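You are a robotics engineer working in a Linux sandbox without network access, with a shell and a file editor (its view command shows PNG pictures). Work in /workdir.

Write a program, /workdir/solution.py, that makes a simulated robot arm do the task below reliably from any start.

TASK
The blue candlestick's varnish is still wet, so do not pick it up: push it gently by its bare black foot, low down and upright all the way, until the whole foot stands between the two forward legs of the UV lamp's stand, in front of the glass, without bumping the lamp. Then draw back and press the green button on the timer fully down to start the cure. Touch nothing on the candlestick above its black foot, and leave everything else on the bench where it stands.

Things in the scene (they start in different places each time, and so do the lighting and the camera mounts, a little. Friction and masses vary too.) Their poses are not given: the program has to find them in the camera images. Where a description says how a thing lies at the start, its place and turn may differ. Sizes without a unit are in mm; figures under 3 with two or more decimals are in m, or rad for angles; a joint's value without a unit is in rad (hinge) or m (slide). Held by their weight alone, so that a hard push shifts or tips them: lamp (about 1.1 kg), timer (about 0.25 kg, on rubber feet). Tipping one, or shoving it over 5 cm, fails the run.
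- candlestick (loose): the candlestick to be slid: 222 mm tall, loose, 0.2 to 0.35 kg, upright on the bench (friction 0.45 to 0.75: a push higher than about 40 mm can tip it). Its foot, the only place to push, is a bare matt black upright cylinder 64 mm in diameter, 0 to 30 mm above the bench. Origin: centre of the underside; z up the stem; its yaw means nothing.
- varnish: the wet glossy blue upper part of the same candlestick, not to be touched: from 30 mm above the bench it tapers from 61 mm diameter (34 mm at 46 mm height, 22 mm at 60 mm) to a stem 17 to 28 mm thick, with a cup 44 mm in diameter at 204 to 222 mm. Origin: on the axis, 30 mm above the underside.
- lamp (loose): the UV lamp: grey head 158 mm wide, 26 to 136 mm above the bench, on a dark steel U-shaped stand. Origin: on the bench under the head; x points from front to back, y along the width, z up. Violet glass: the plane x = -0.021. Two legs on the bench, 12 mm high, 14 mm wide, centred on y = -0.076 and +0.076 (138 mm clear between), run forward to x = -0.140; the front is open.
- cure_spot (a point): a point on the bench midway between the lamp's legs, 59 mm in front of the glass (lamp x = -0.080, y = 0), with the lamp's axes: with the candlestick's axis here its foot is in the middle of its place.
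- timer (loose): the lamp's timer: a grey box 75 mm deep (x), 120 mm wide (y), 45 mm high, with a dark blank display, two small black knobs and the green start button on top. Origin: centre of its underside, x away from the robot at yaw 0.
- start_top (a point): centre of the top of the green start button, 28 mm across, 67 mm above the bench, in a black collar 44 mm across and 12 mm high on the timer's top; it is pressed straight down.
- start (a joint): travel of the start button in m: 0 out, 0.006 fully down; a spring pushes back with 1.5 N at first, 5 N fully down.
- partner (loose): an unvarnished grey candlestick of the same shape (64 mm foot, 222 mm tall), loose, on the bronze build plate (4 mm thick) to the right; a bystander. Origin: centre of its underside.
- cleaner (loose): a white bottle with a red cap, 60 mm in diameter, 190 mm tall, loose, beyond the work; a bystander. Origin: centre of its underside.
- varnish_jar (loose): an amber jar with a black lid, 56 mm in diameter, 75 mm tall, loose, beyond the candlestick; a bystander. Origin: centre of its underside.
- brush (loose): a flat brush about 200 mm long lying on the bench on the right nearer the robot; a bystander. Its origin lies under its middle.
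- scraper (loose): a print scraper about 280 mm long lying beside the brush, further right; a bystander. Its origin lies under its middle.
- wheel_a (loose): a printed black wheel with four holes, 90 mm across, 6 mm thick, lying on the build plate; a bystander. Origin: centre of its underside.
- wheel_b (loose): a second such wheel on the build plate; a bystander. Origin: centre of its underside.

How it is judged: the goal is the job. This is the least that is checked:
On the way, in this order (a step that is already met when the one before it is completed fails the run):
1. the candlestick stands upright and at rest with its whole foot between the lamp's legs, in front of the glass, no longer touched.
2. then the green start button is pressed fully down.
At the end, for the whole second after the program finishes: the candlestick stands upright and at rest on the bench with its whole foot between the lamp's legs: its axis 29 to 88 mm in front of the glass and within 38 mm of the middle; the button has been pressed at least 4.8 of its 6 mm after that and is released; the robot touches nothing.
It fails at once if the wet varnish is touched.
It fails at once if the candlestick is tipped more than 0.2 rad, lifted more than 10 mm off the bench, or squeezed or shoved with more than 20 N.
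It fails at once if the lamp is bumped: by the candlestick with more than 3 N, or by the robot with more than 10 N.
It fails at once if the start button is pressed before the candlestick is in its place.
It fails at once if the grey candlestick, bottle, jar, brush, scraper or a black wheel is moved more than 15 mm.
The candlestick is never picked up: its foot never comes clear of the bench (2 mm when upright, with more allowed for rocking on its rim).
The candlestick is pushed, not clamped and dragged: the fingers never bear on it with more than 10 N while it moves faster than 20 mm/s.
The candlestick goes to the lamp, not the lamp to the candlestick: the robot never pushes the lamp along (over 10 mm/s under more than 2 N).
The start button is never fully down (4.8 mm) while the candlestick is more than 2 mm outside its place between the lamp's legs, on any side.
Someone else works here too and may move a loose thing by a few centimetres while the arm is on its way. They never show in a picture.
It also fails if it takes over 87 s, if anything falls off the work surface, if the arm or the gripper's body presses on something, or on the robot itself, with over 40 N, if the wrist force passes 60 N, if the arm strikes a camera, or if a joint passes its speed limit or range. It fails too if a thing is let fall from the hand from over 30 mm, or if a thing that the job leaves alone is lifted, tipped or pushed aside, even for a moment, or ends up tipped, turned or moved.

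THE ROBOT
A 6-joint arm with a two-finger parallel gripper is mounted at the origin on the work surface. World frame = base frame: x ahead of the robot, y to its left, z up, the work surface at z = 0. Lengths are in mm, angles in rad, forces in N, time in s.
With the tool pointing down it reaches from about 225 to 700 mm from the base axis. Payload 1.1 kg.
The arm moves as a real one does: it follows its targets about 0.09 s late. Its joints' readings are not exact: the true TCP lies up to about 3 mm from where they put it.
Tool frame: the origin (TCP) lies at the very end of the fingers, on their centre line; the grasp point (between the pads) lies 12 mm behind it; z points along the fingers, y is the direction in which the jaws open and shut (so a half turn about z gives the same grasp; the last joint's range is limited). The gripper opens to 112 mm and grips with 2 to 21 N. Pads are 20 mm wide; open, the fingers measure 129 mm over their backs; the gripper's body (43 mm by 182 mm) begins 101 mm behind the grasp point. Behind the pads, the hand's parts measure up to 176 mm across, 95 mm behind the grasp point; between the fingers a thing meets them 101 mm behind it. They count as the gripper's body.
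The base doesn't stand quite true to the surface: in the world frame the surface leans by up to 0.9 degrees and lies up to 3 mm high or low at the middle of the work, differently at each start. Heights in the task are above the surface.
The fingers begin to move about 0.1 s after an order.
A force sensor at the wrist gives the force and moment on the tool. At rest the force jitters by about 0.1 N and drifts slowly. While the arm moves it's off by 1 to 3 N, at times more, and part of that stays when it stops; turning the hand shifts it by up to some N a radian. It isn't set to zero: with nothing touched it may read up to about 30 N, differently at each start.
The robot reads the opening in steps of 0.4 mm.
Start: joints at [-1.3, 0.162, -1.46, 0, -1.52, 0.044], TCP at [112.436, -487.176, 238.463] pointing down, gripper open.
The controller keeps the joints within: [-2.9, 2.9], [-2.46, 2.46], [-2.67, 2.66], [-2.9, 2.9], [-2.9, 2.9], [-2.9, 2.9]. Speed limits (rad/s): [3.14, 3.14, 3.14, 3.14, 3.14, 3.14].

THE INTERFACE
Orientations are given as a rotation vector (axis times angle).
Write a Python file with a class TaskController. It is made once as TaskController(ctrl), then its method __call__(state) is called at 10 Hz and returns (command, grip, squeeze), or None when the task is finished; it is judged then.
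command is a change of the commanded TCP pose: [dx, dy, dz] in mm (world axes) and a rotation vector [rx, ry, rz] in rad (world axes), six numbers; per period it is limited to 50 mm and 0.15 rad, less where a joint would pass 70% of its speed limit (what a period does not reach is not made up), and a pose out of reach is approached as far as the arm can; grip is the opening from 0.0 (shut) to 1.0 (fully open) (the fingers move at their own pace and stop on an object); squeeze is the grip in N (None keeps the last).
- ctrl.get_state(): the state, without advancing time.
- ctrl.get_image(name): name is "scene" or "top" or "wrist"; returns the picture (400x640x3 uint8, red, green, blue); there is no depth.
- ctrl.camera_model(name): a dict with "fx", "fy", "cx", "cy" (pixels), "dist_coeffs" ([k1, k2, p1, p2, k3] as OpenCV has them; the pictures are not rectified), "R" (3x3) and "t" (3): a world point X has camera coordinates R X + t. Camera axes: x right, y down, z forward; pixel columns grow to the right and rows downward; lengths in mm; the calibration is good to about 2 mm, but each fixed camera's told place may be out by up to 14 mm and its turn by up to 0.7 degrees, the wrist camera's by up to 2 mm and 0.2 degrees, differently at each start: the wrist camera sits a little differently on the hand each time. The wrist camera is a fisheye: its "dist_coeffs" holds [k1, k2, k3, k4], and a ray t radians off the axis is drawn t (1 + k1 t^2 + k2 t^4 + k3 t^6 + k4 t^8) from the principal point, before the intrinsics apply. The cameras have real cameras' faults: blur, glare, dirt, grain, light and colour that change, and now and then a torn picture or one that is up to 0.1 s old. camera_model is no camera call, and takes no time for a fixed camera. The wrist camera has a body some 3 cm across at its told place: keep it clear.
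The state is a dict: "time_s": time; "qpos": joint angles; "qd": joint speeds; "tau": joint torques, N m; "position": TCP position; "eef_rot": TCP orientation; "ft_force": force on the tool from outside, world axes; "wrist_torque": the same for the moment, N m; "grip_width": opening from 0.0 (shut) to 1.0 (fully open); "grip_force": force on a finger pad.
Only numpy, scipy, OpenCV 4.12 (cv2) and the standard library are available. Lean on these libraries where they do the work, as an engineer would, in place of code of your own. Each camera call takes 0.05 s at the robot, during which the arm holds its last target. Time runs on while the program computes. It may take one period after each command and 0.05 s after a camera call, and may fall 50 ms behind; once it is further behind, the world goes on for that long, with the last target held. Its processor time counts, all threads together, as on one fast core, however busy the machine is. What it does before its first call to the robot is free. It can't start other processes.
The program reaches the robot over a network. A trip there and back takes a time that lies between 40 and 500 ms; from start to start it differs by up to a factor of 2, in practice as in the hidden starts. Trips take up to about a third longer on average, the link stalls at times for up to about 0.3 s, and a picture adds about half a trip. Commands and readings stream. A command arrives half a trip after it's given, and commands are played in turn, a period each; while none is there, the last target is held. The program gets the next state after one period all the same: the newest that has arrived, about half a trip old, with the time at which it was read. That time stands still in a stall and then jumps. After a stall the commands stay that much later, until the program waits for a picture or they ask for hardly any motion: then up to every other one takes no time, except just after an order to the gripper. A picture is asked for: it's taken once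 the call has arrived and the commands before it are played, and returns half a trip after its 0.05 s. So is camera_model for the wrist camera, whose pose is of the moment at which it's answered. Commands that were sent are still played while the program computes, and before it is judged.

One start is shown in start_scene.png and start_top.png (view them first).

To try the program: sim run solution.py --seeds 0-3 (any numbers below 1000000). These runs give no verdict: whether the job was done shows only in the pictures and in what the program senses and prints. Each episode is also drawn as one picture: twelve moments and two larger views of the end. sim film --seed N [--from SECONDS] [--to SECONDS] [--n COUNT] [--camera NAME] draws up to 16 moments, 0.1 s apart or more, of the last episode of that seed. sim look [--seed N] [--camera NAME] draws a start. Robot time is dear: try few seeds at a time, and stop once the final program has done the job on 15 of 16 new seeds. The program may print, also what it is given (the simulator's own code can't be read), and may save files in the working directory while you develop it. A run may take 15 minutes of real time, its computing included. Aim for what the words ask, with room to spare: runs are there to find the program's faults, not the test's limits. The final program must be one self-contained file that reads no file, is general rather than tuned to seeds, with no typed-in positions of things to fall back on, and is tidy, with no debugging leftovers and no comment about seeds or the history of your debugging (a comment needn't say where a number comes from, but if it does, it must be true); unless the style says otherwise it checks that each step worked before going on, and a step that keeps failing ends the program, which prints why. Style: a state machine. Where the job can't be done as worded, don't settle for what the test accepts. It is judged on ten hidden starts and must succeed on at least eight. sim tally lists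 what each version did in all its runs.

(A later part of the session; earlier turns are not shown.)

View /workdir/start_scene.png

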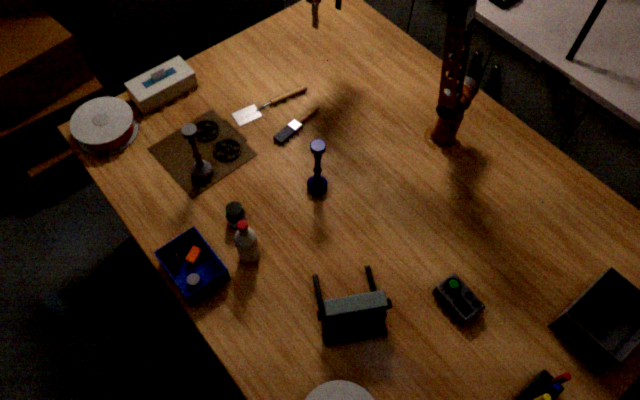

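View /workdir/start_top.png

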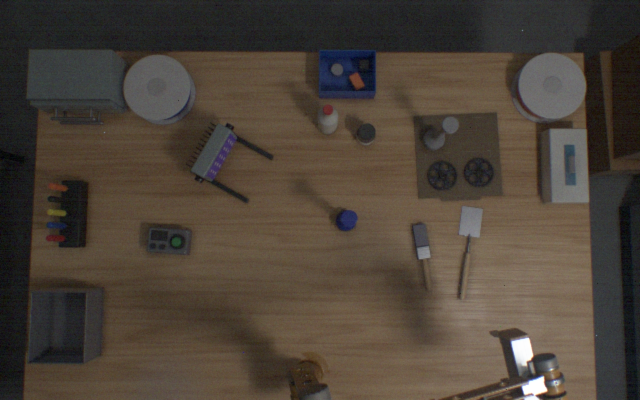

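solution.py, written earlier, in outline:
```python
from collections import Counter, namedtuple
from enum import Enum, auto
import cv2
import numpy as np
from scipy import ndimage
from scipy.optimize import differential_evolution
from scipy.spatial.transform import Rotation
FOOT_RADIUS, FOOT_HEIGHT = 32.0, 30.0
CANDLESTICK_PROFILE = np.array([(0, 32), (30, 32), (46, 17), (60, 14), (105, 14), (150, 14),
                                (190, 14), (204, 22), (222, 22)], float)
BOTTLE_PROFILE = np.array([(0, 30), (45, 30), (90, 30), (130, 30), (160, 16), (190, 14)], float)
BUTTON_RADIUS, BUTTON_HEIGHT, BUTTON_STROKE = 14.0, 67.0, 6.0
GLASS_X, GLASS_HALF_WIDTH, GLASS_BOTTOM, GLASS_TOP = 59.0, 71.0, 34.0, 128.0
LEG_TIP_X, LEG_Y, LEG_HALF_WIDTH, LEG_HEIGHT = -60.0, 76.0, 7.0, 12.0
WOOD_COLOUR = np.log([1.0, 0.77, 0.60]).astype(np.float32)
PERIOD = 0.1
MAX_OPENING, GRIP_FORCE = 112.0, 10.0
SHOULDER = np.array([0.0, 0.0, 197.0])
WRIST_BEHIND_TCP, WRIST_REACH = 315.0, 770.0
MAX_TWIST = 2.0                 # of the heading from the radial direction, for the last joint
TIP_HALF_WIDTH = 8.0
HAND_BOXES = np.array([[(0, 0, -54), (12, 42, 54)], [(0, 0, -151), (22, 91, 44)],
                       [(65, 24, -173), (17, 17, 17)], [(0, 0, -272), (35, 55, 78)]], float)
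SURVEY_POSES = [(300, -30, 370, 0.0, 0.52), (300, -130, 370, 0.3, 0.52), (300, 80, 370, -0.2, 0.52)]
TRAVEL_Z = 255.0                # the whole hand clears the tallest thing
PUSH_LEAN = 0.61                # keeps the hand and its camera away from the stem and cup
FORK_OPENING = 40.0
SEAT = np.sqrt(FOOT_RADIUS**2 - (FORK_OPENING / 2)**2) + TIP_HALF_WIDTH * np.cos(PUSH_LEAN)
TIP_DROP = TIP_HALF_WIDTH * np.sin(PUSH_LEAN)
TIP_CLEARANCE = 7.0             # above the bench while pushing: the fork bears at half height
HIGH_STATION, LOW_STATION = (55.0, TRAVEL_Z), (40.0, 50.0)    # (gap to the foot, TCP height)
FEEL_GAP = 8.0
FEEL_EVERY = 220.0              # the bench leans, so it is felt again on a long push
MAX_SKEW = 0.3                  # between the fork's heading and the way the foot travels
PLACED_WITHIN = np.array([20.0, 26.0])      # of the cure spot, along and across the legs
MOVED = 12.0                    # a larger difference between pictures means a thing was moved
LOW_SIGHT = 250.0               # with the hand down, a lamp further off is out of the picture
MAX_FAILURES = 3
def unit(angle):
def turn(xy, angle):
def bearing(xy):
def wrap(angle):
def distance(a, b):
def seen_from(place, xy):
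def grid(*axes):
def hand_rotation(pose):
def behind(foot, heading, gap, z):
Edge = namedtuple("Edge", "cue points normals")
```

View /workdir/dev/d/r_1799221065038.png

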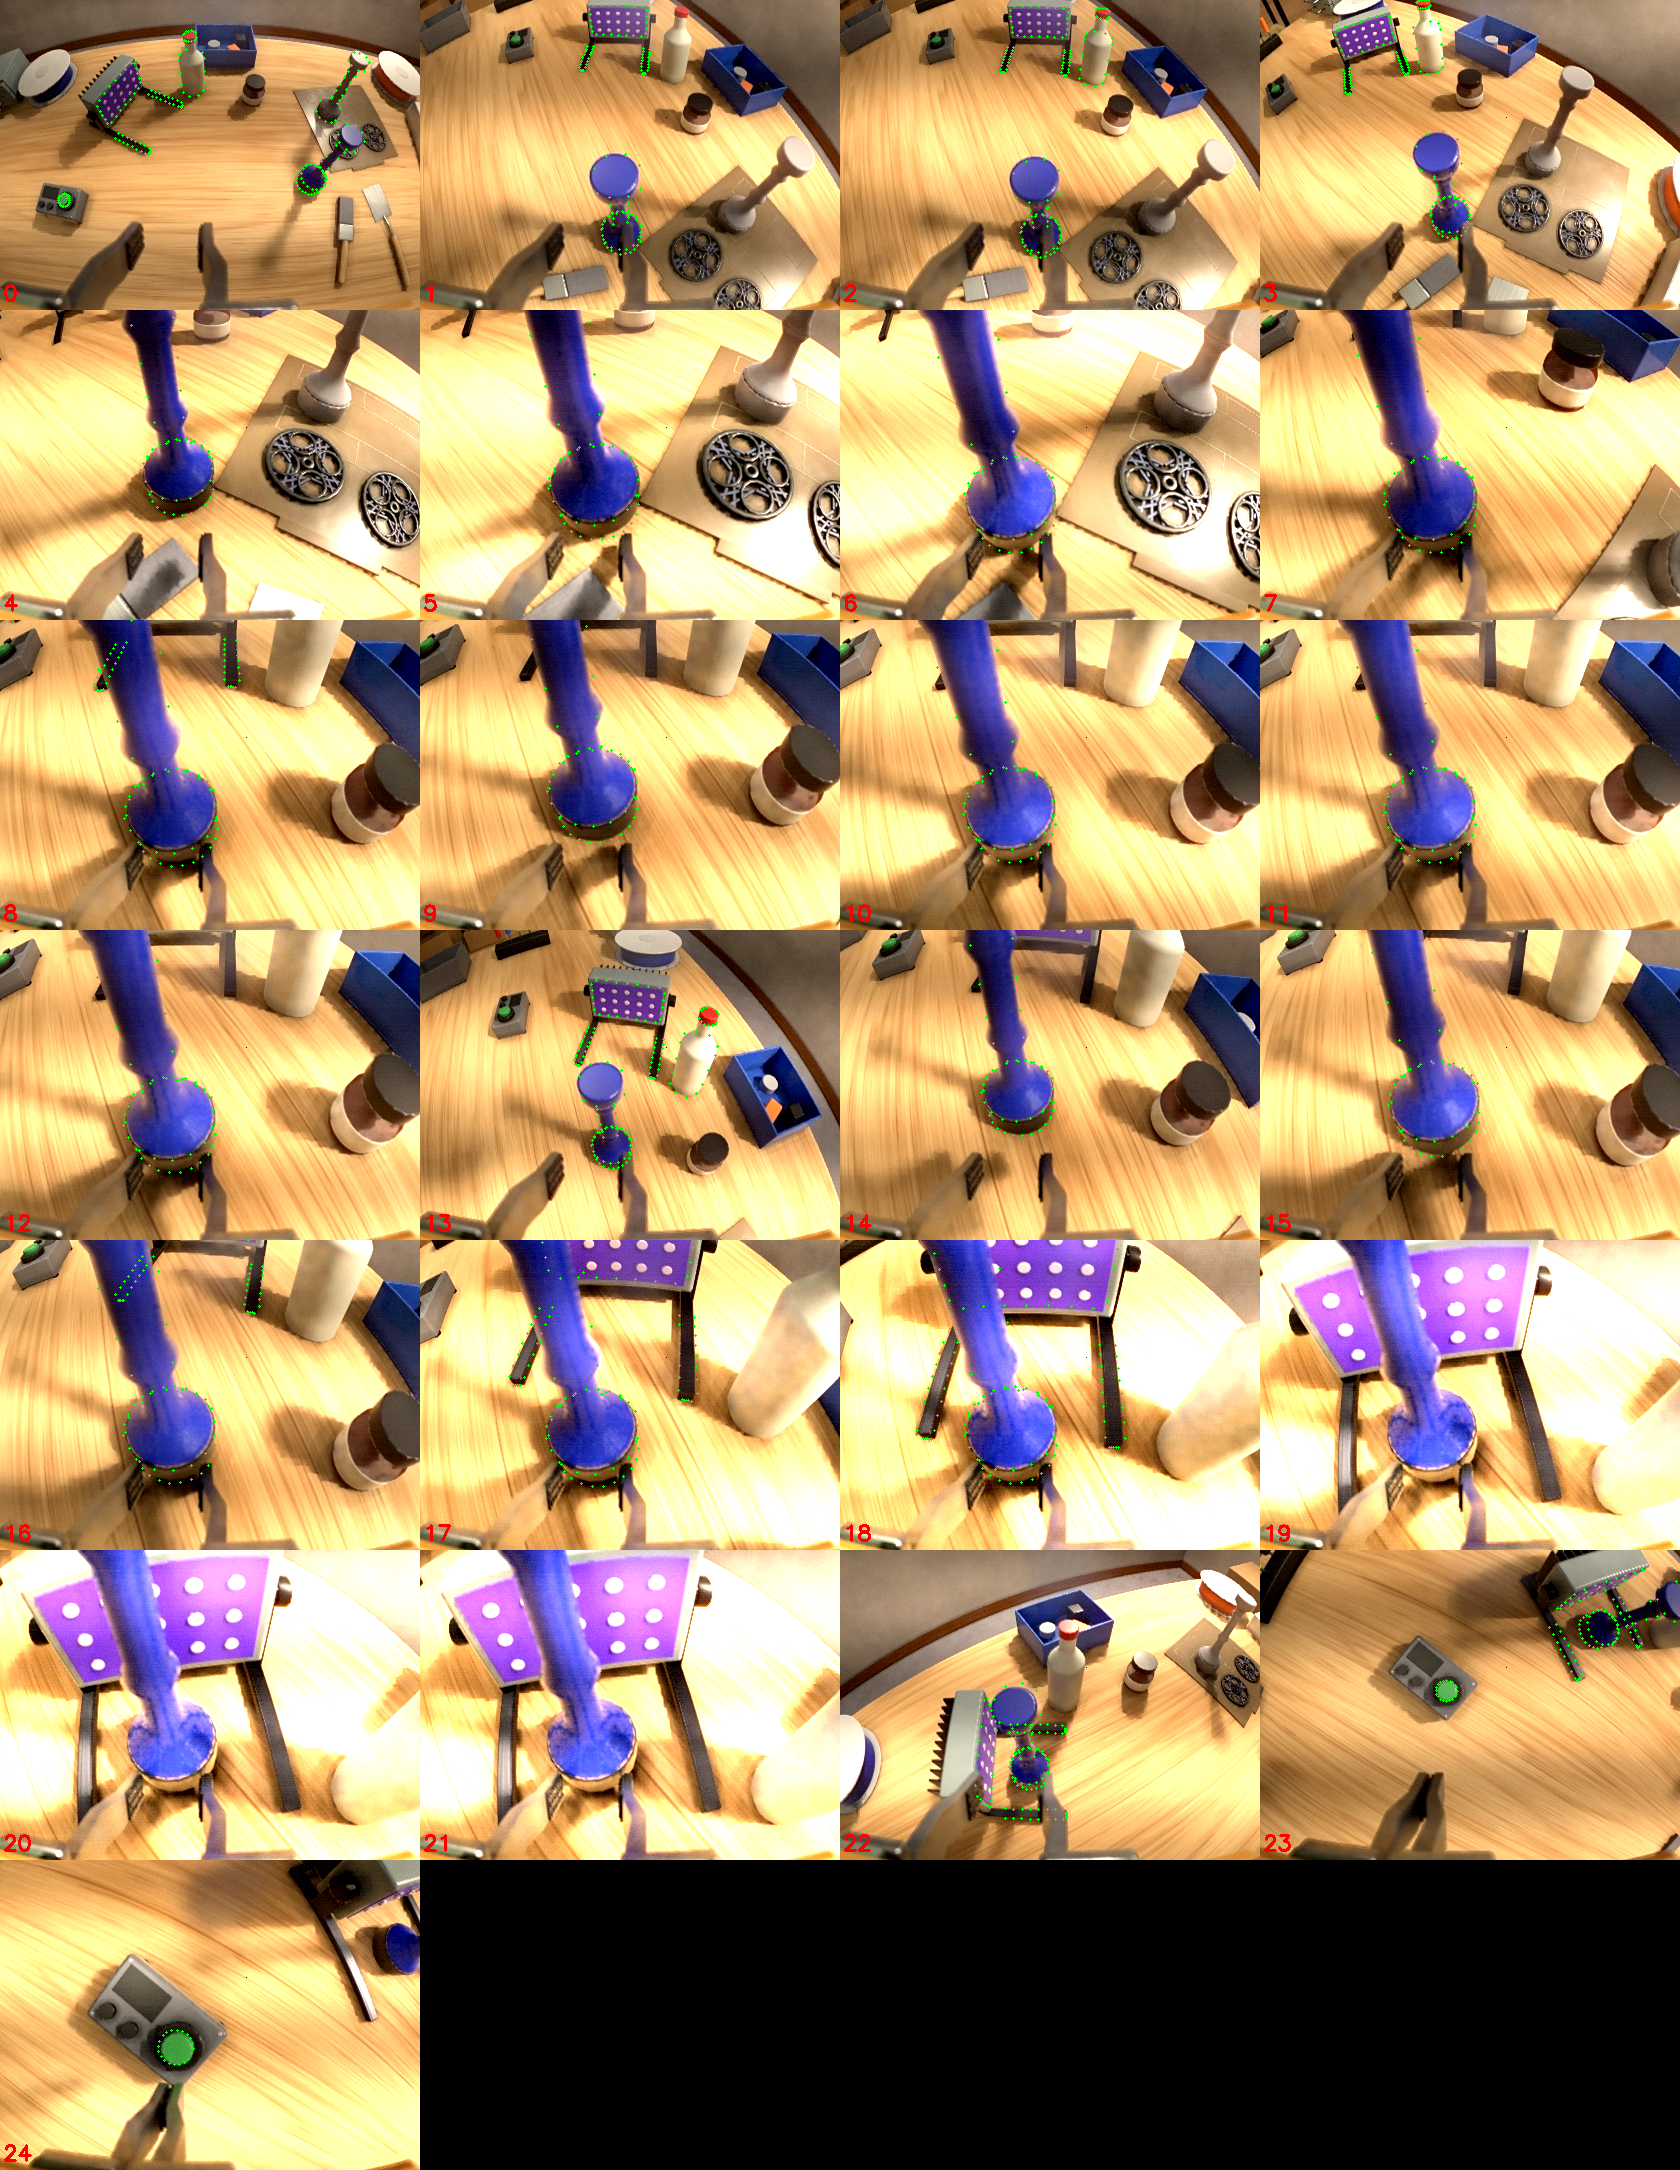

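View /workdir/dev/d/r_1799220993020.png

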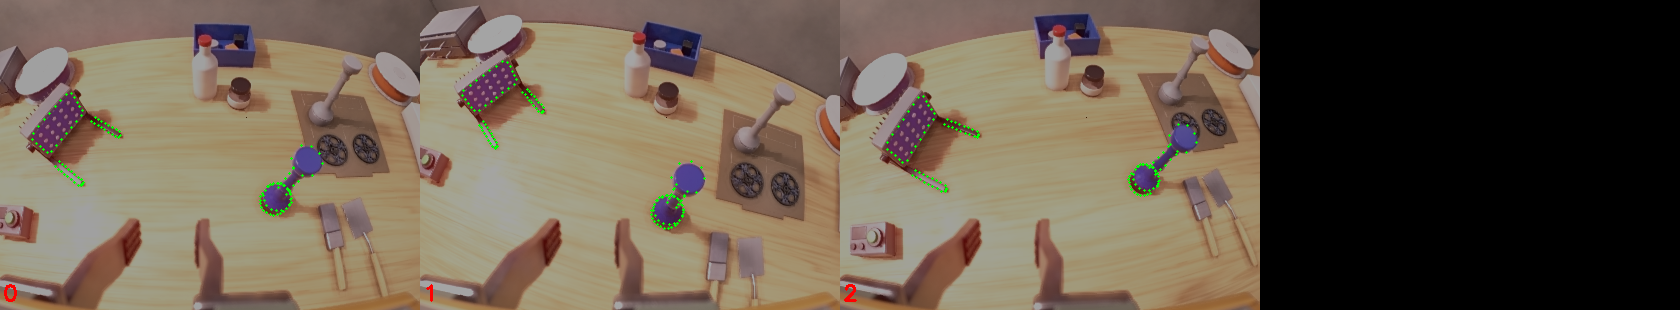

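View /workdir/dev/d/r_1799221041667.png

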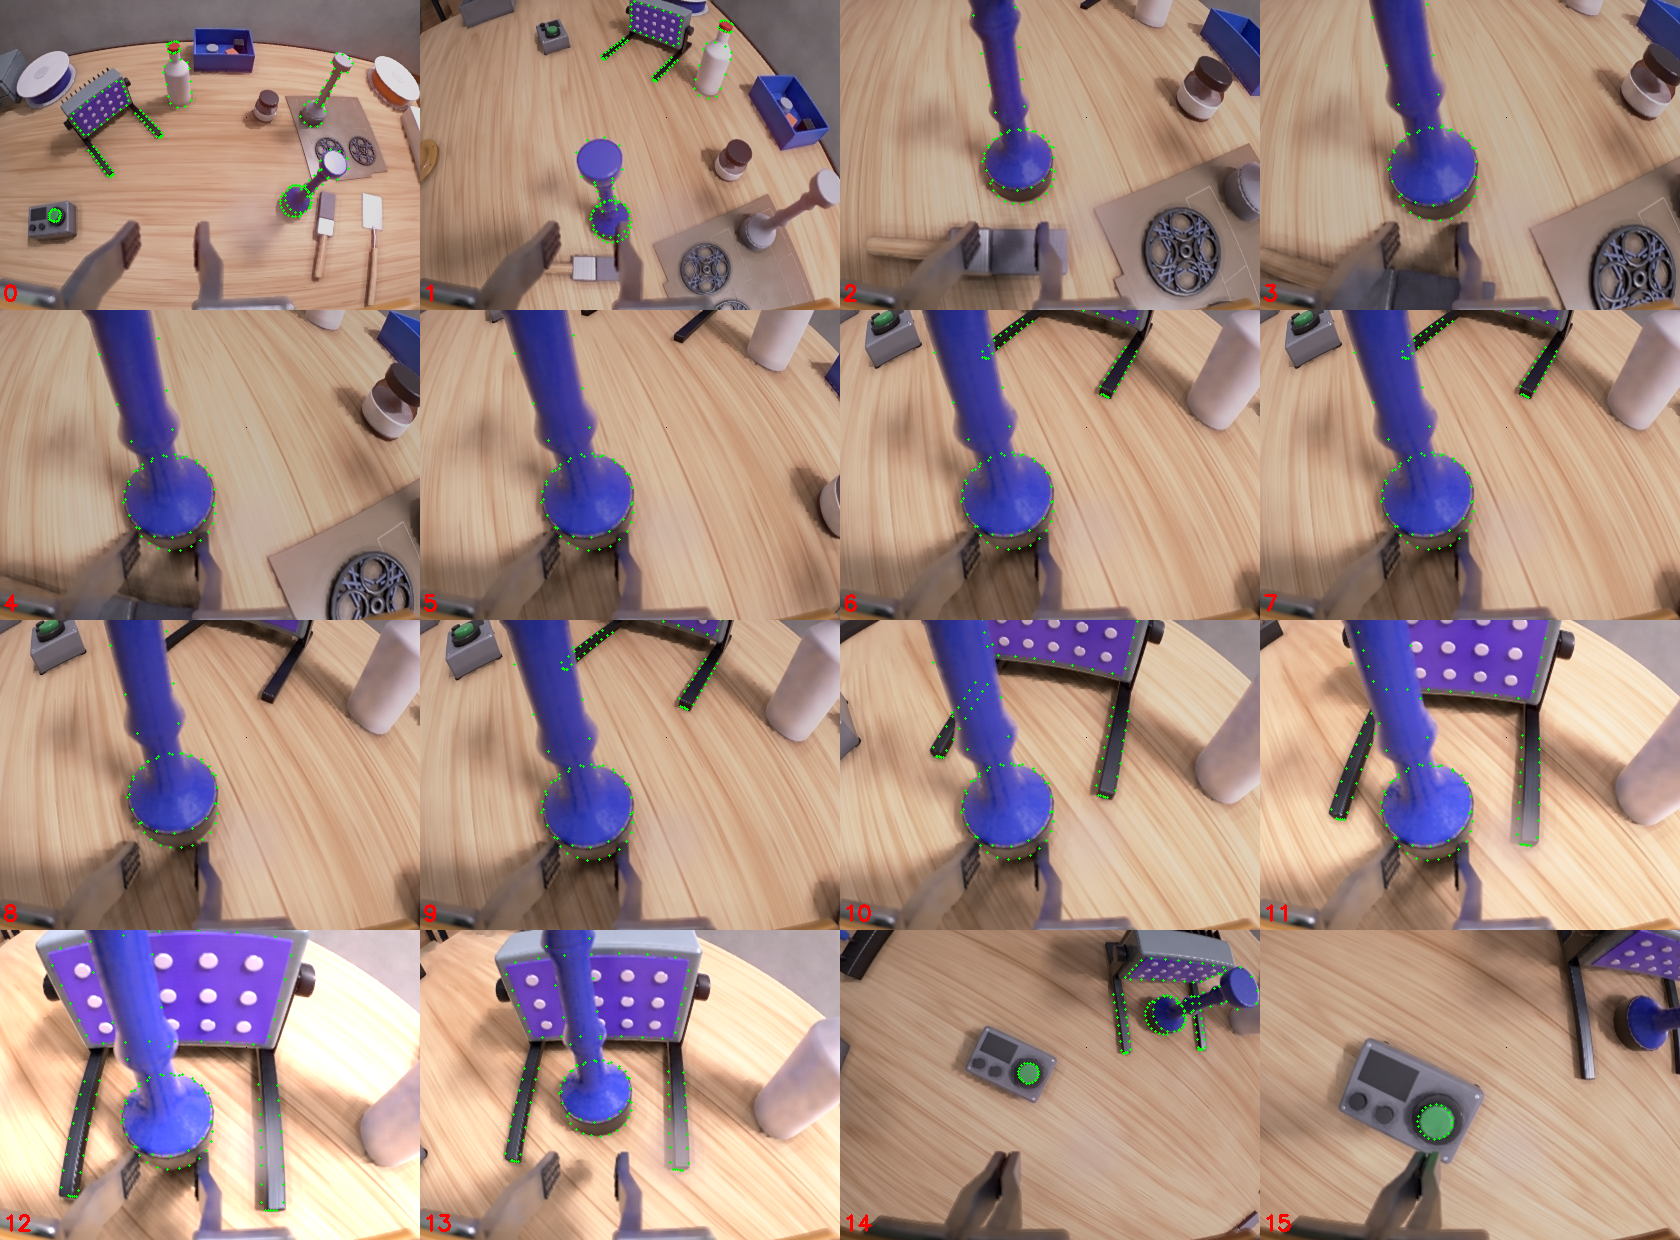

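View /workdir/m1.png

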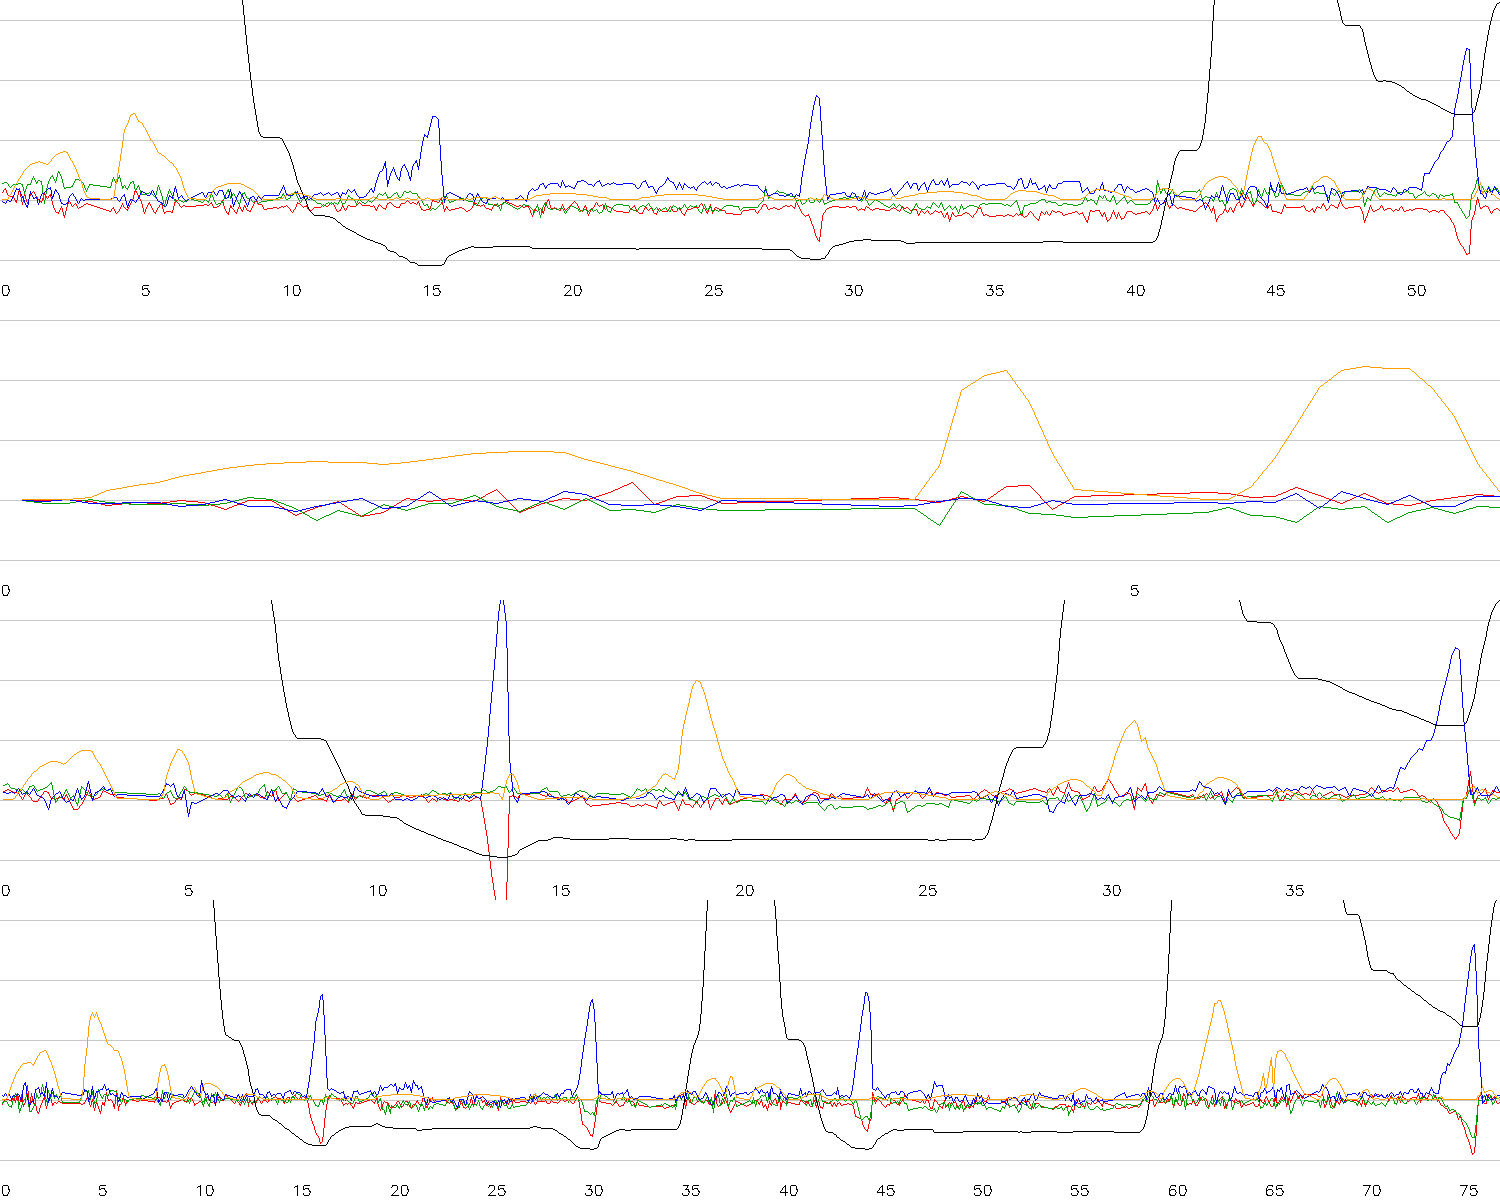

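```bash
cd /workdir; cat > dev/a5.py <<'E'
import sys,pickle,glob; sys.path.insert(0,'.')
from solution import *
L=pickle.load(open('dev/d/r_1799220993020.pkl','rb')); M=pickle.load(open('dev/d/r_1799221065038.pkl','rb'))
a=L['shots'][2][0]; b=M['shots'][20][0]
print(np.median(a[100:280,120:520].reshape(-1,3),0)); print(a[236,144:172:2])
top=np.hstack([a[...,::-1],b[...,::-1]])
cam=WristCamera.__new__(WristCamera); cam.__dict__=L['cam']
o=[]
for im,st,bz in (L['shots'][0],M['shots'][3]):
    v=View(im,cam,st,0); g=grid(np.arange(850,450,-1.),np.arange(-100,-740,-1.),[4.])[:,:,0]
    o.append(v.sample(im,v.project(g))[...,::-1])
cv2.imwrite('m.png',np.vstack([top,np.hstack(o)]))
E
python3 dev/a5.py
```

View /workdir/m.png

```text
[255. 231. 179.]
[[255 255 250]
 [133 104  70]
 [247 201 185]
 [252 185 188]
 [135  46  47]
 [215 134 132]
 [189 103  97]
 [191 101  88]
 [192  99  85]
 [185  90  77]
 [177  79  63]
 [201 105  81]
 [219 125  97]
 [226 137 104]]
```

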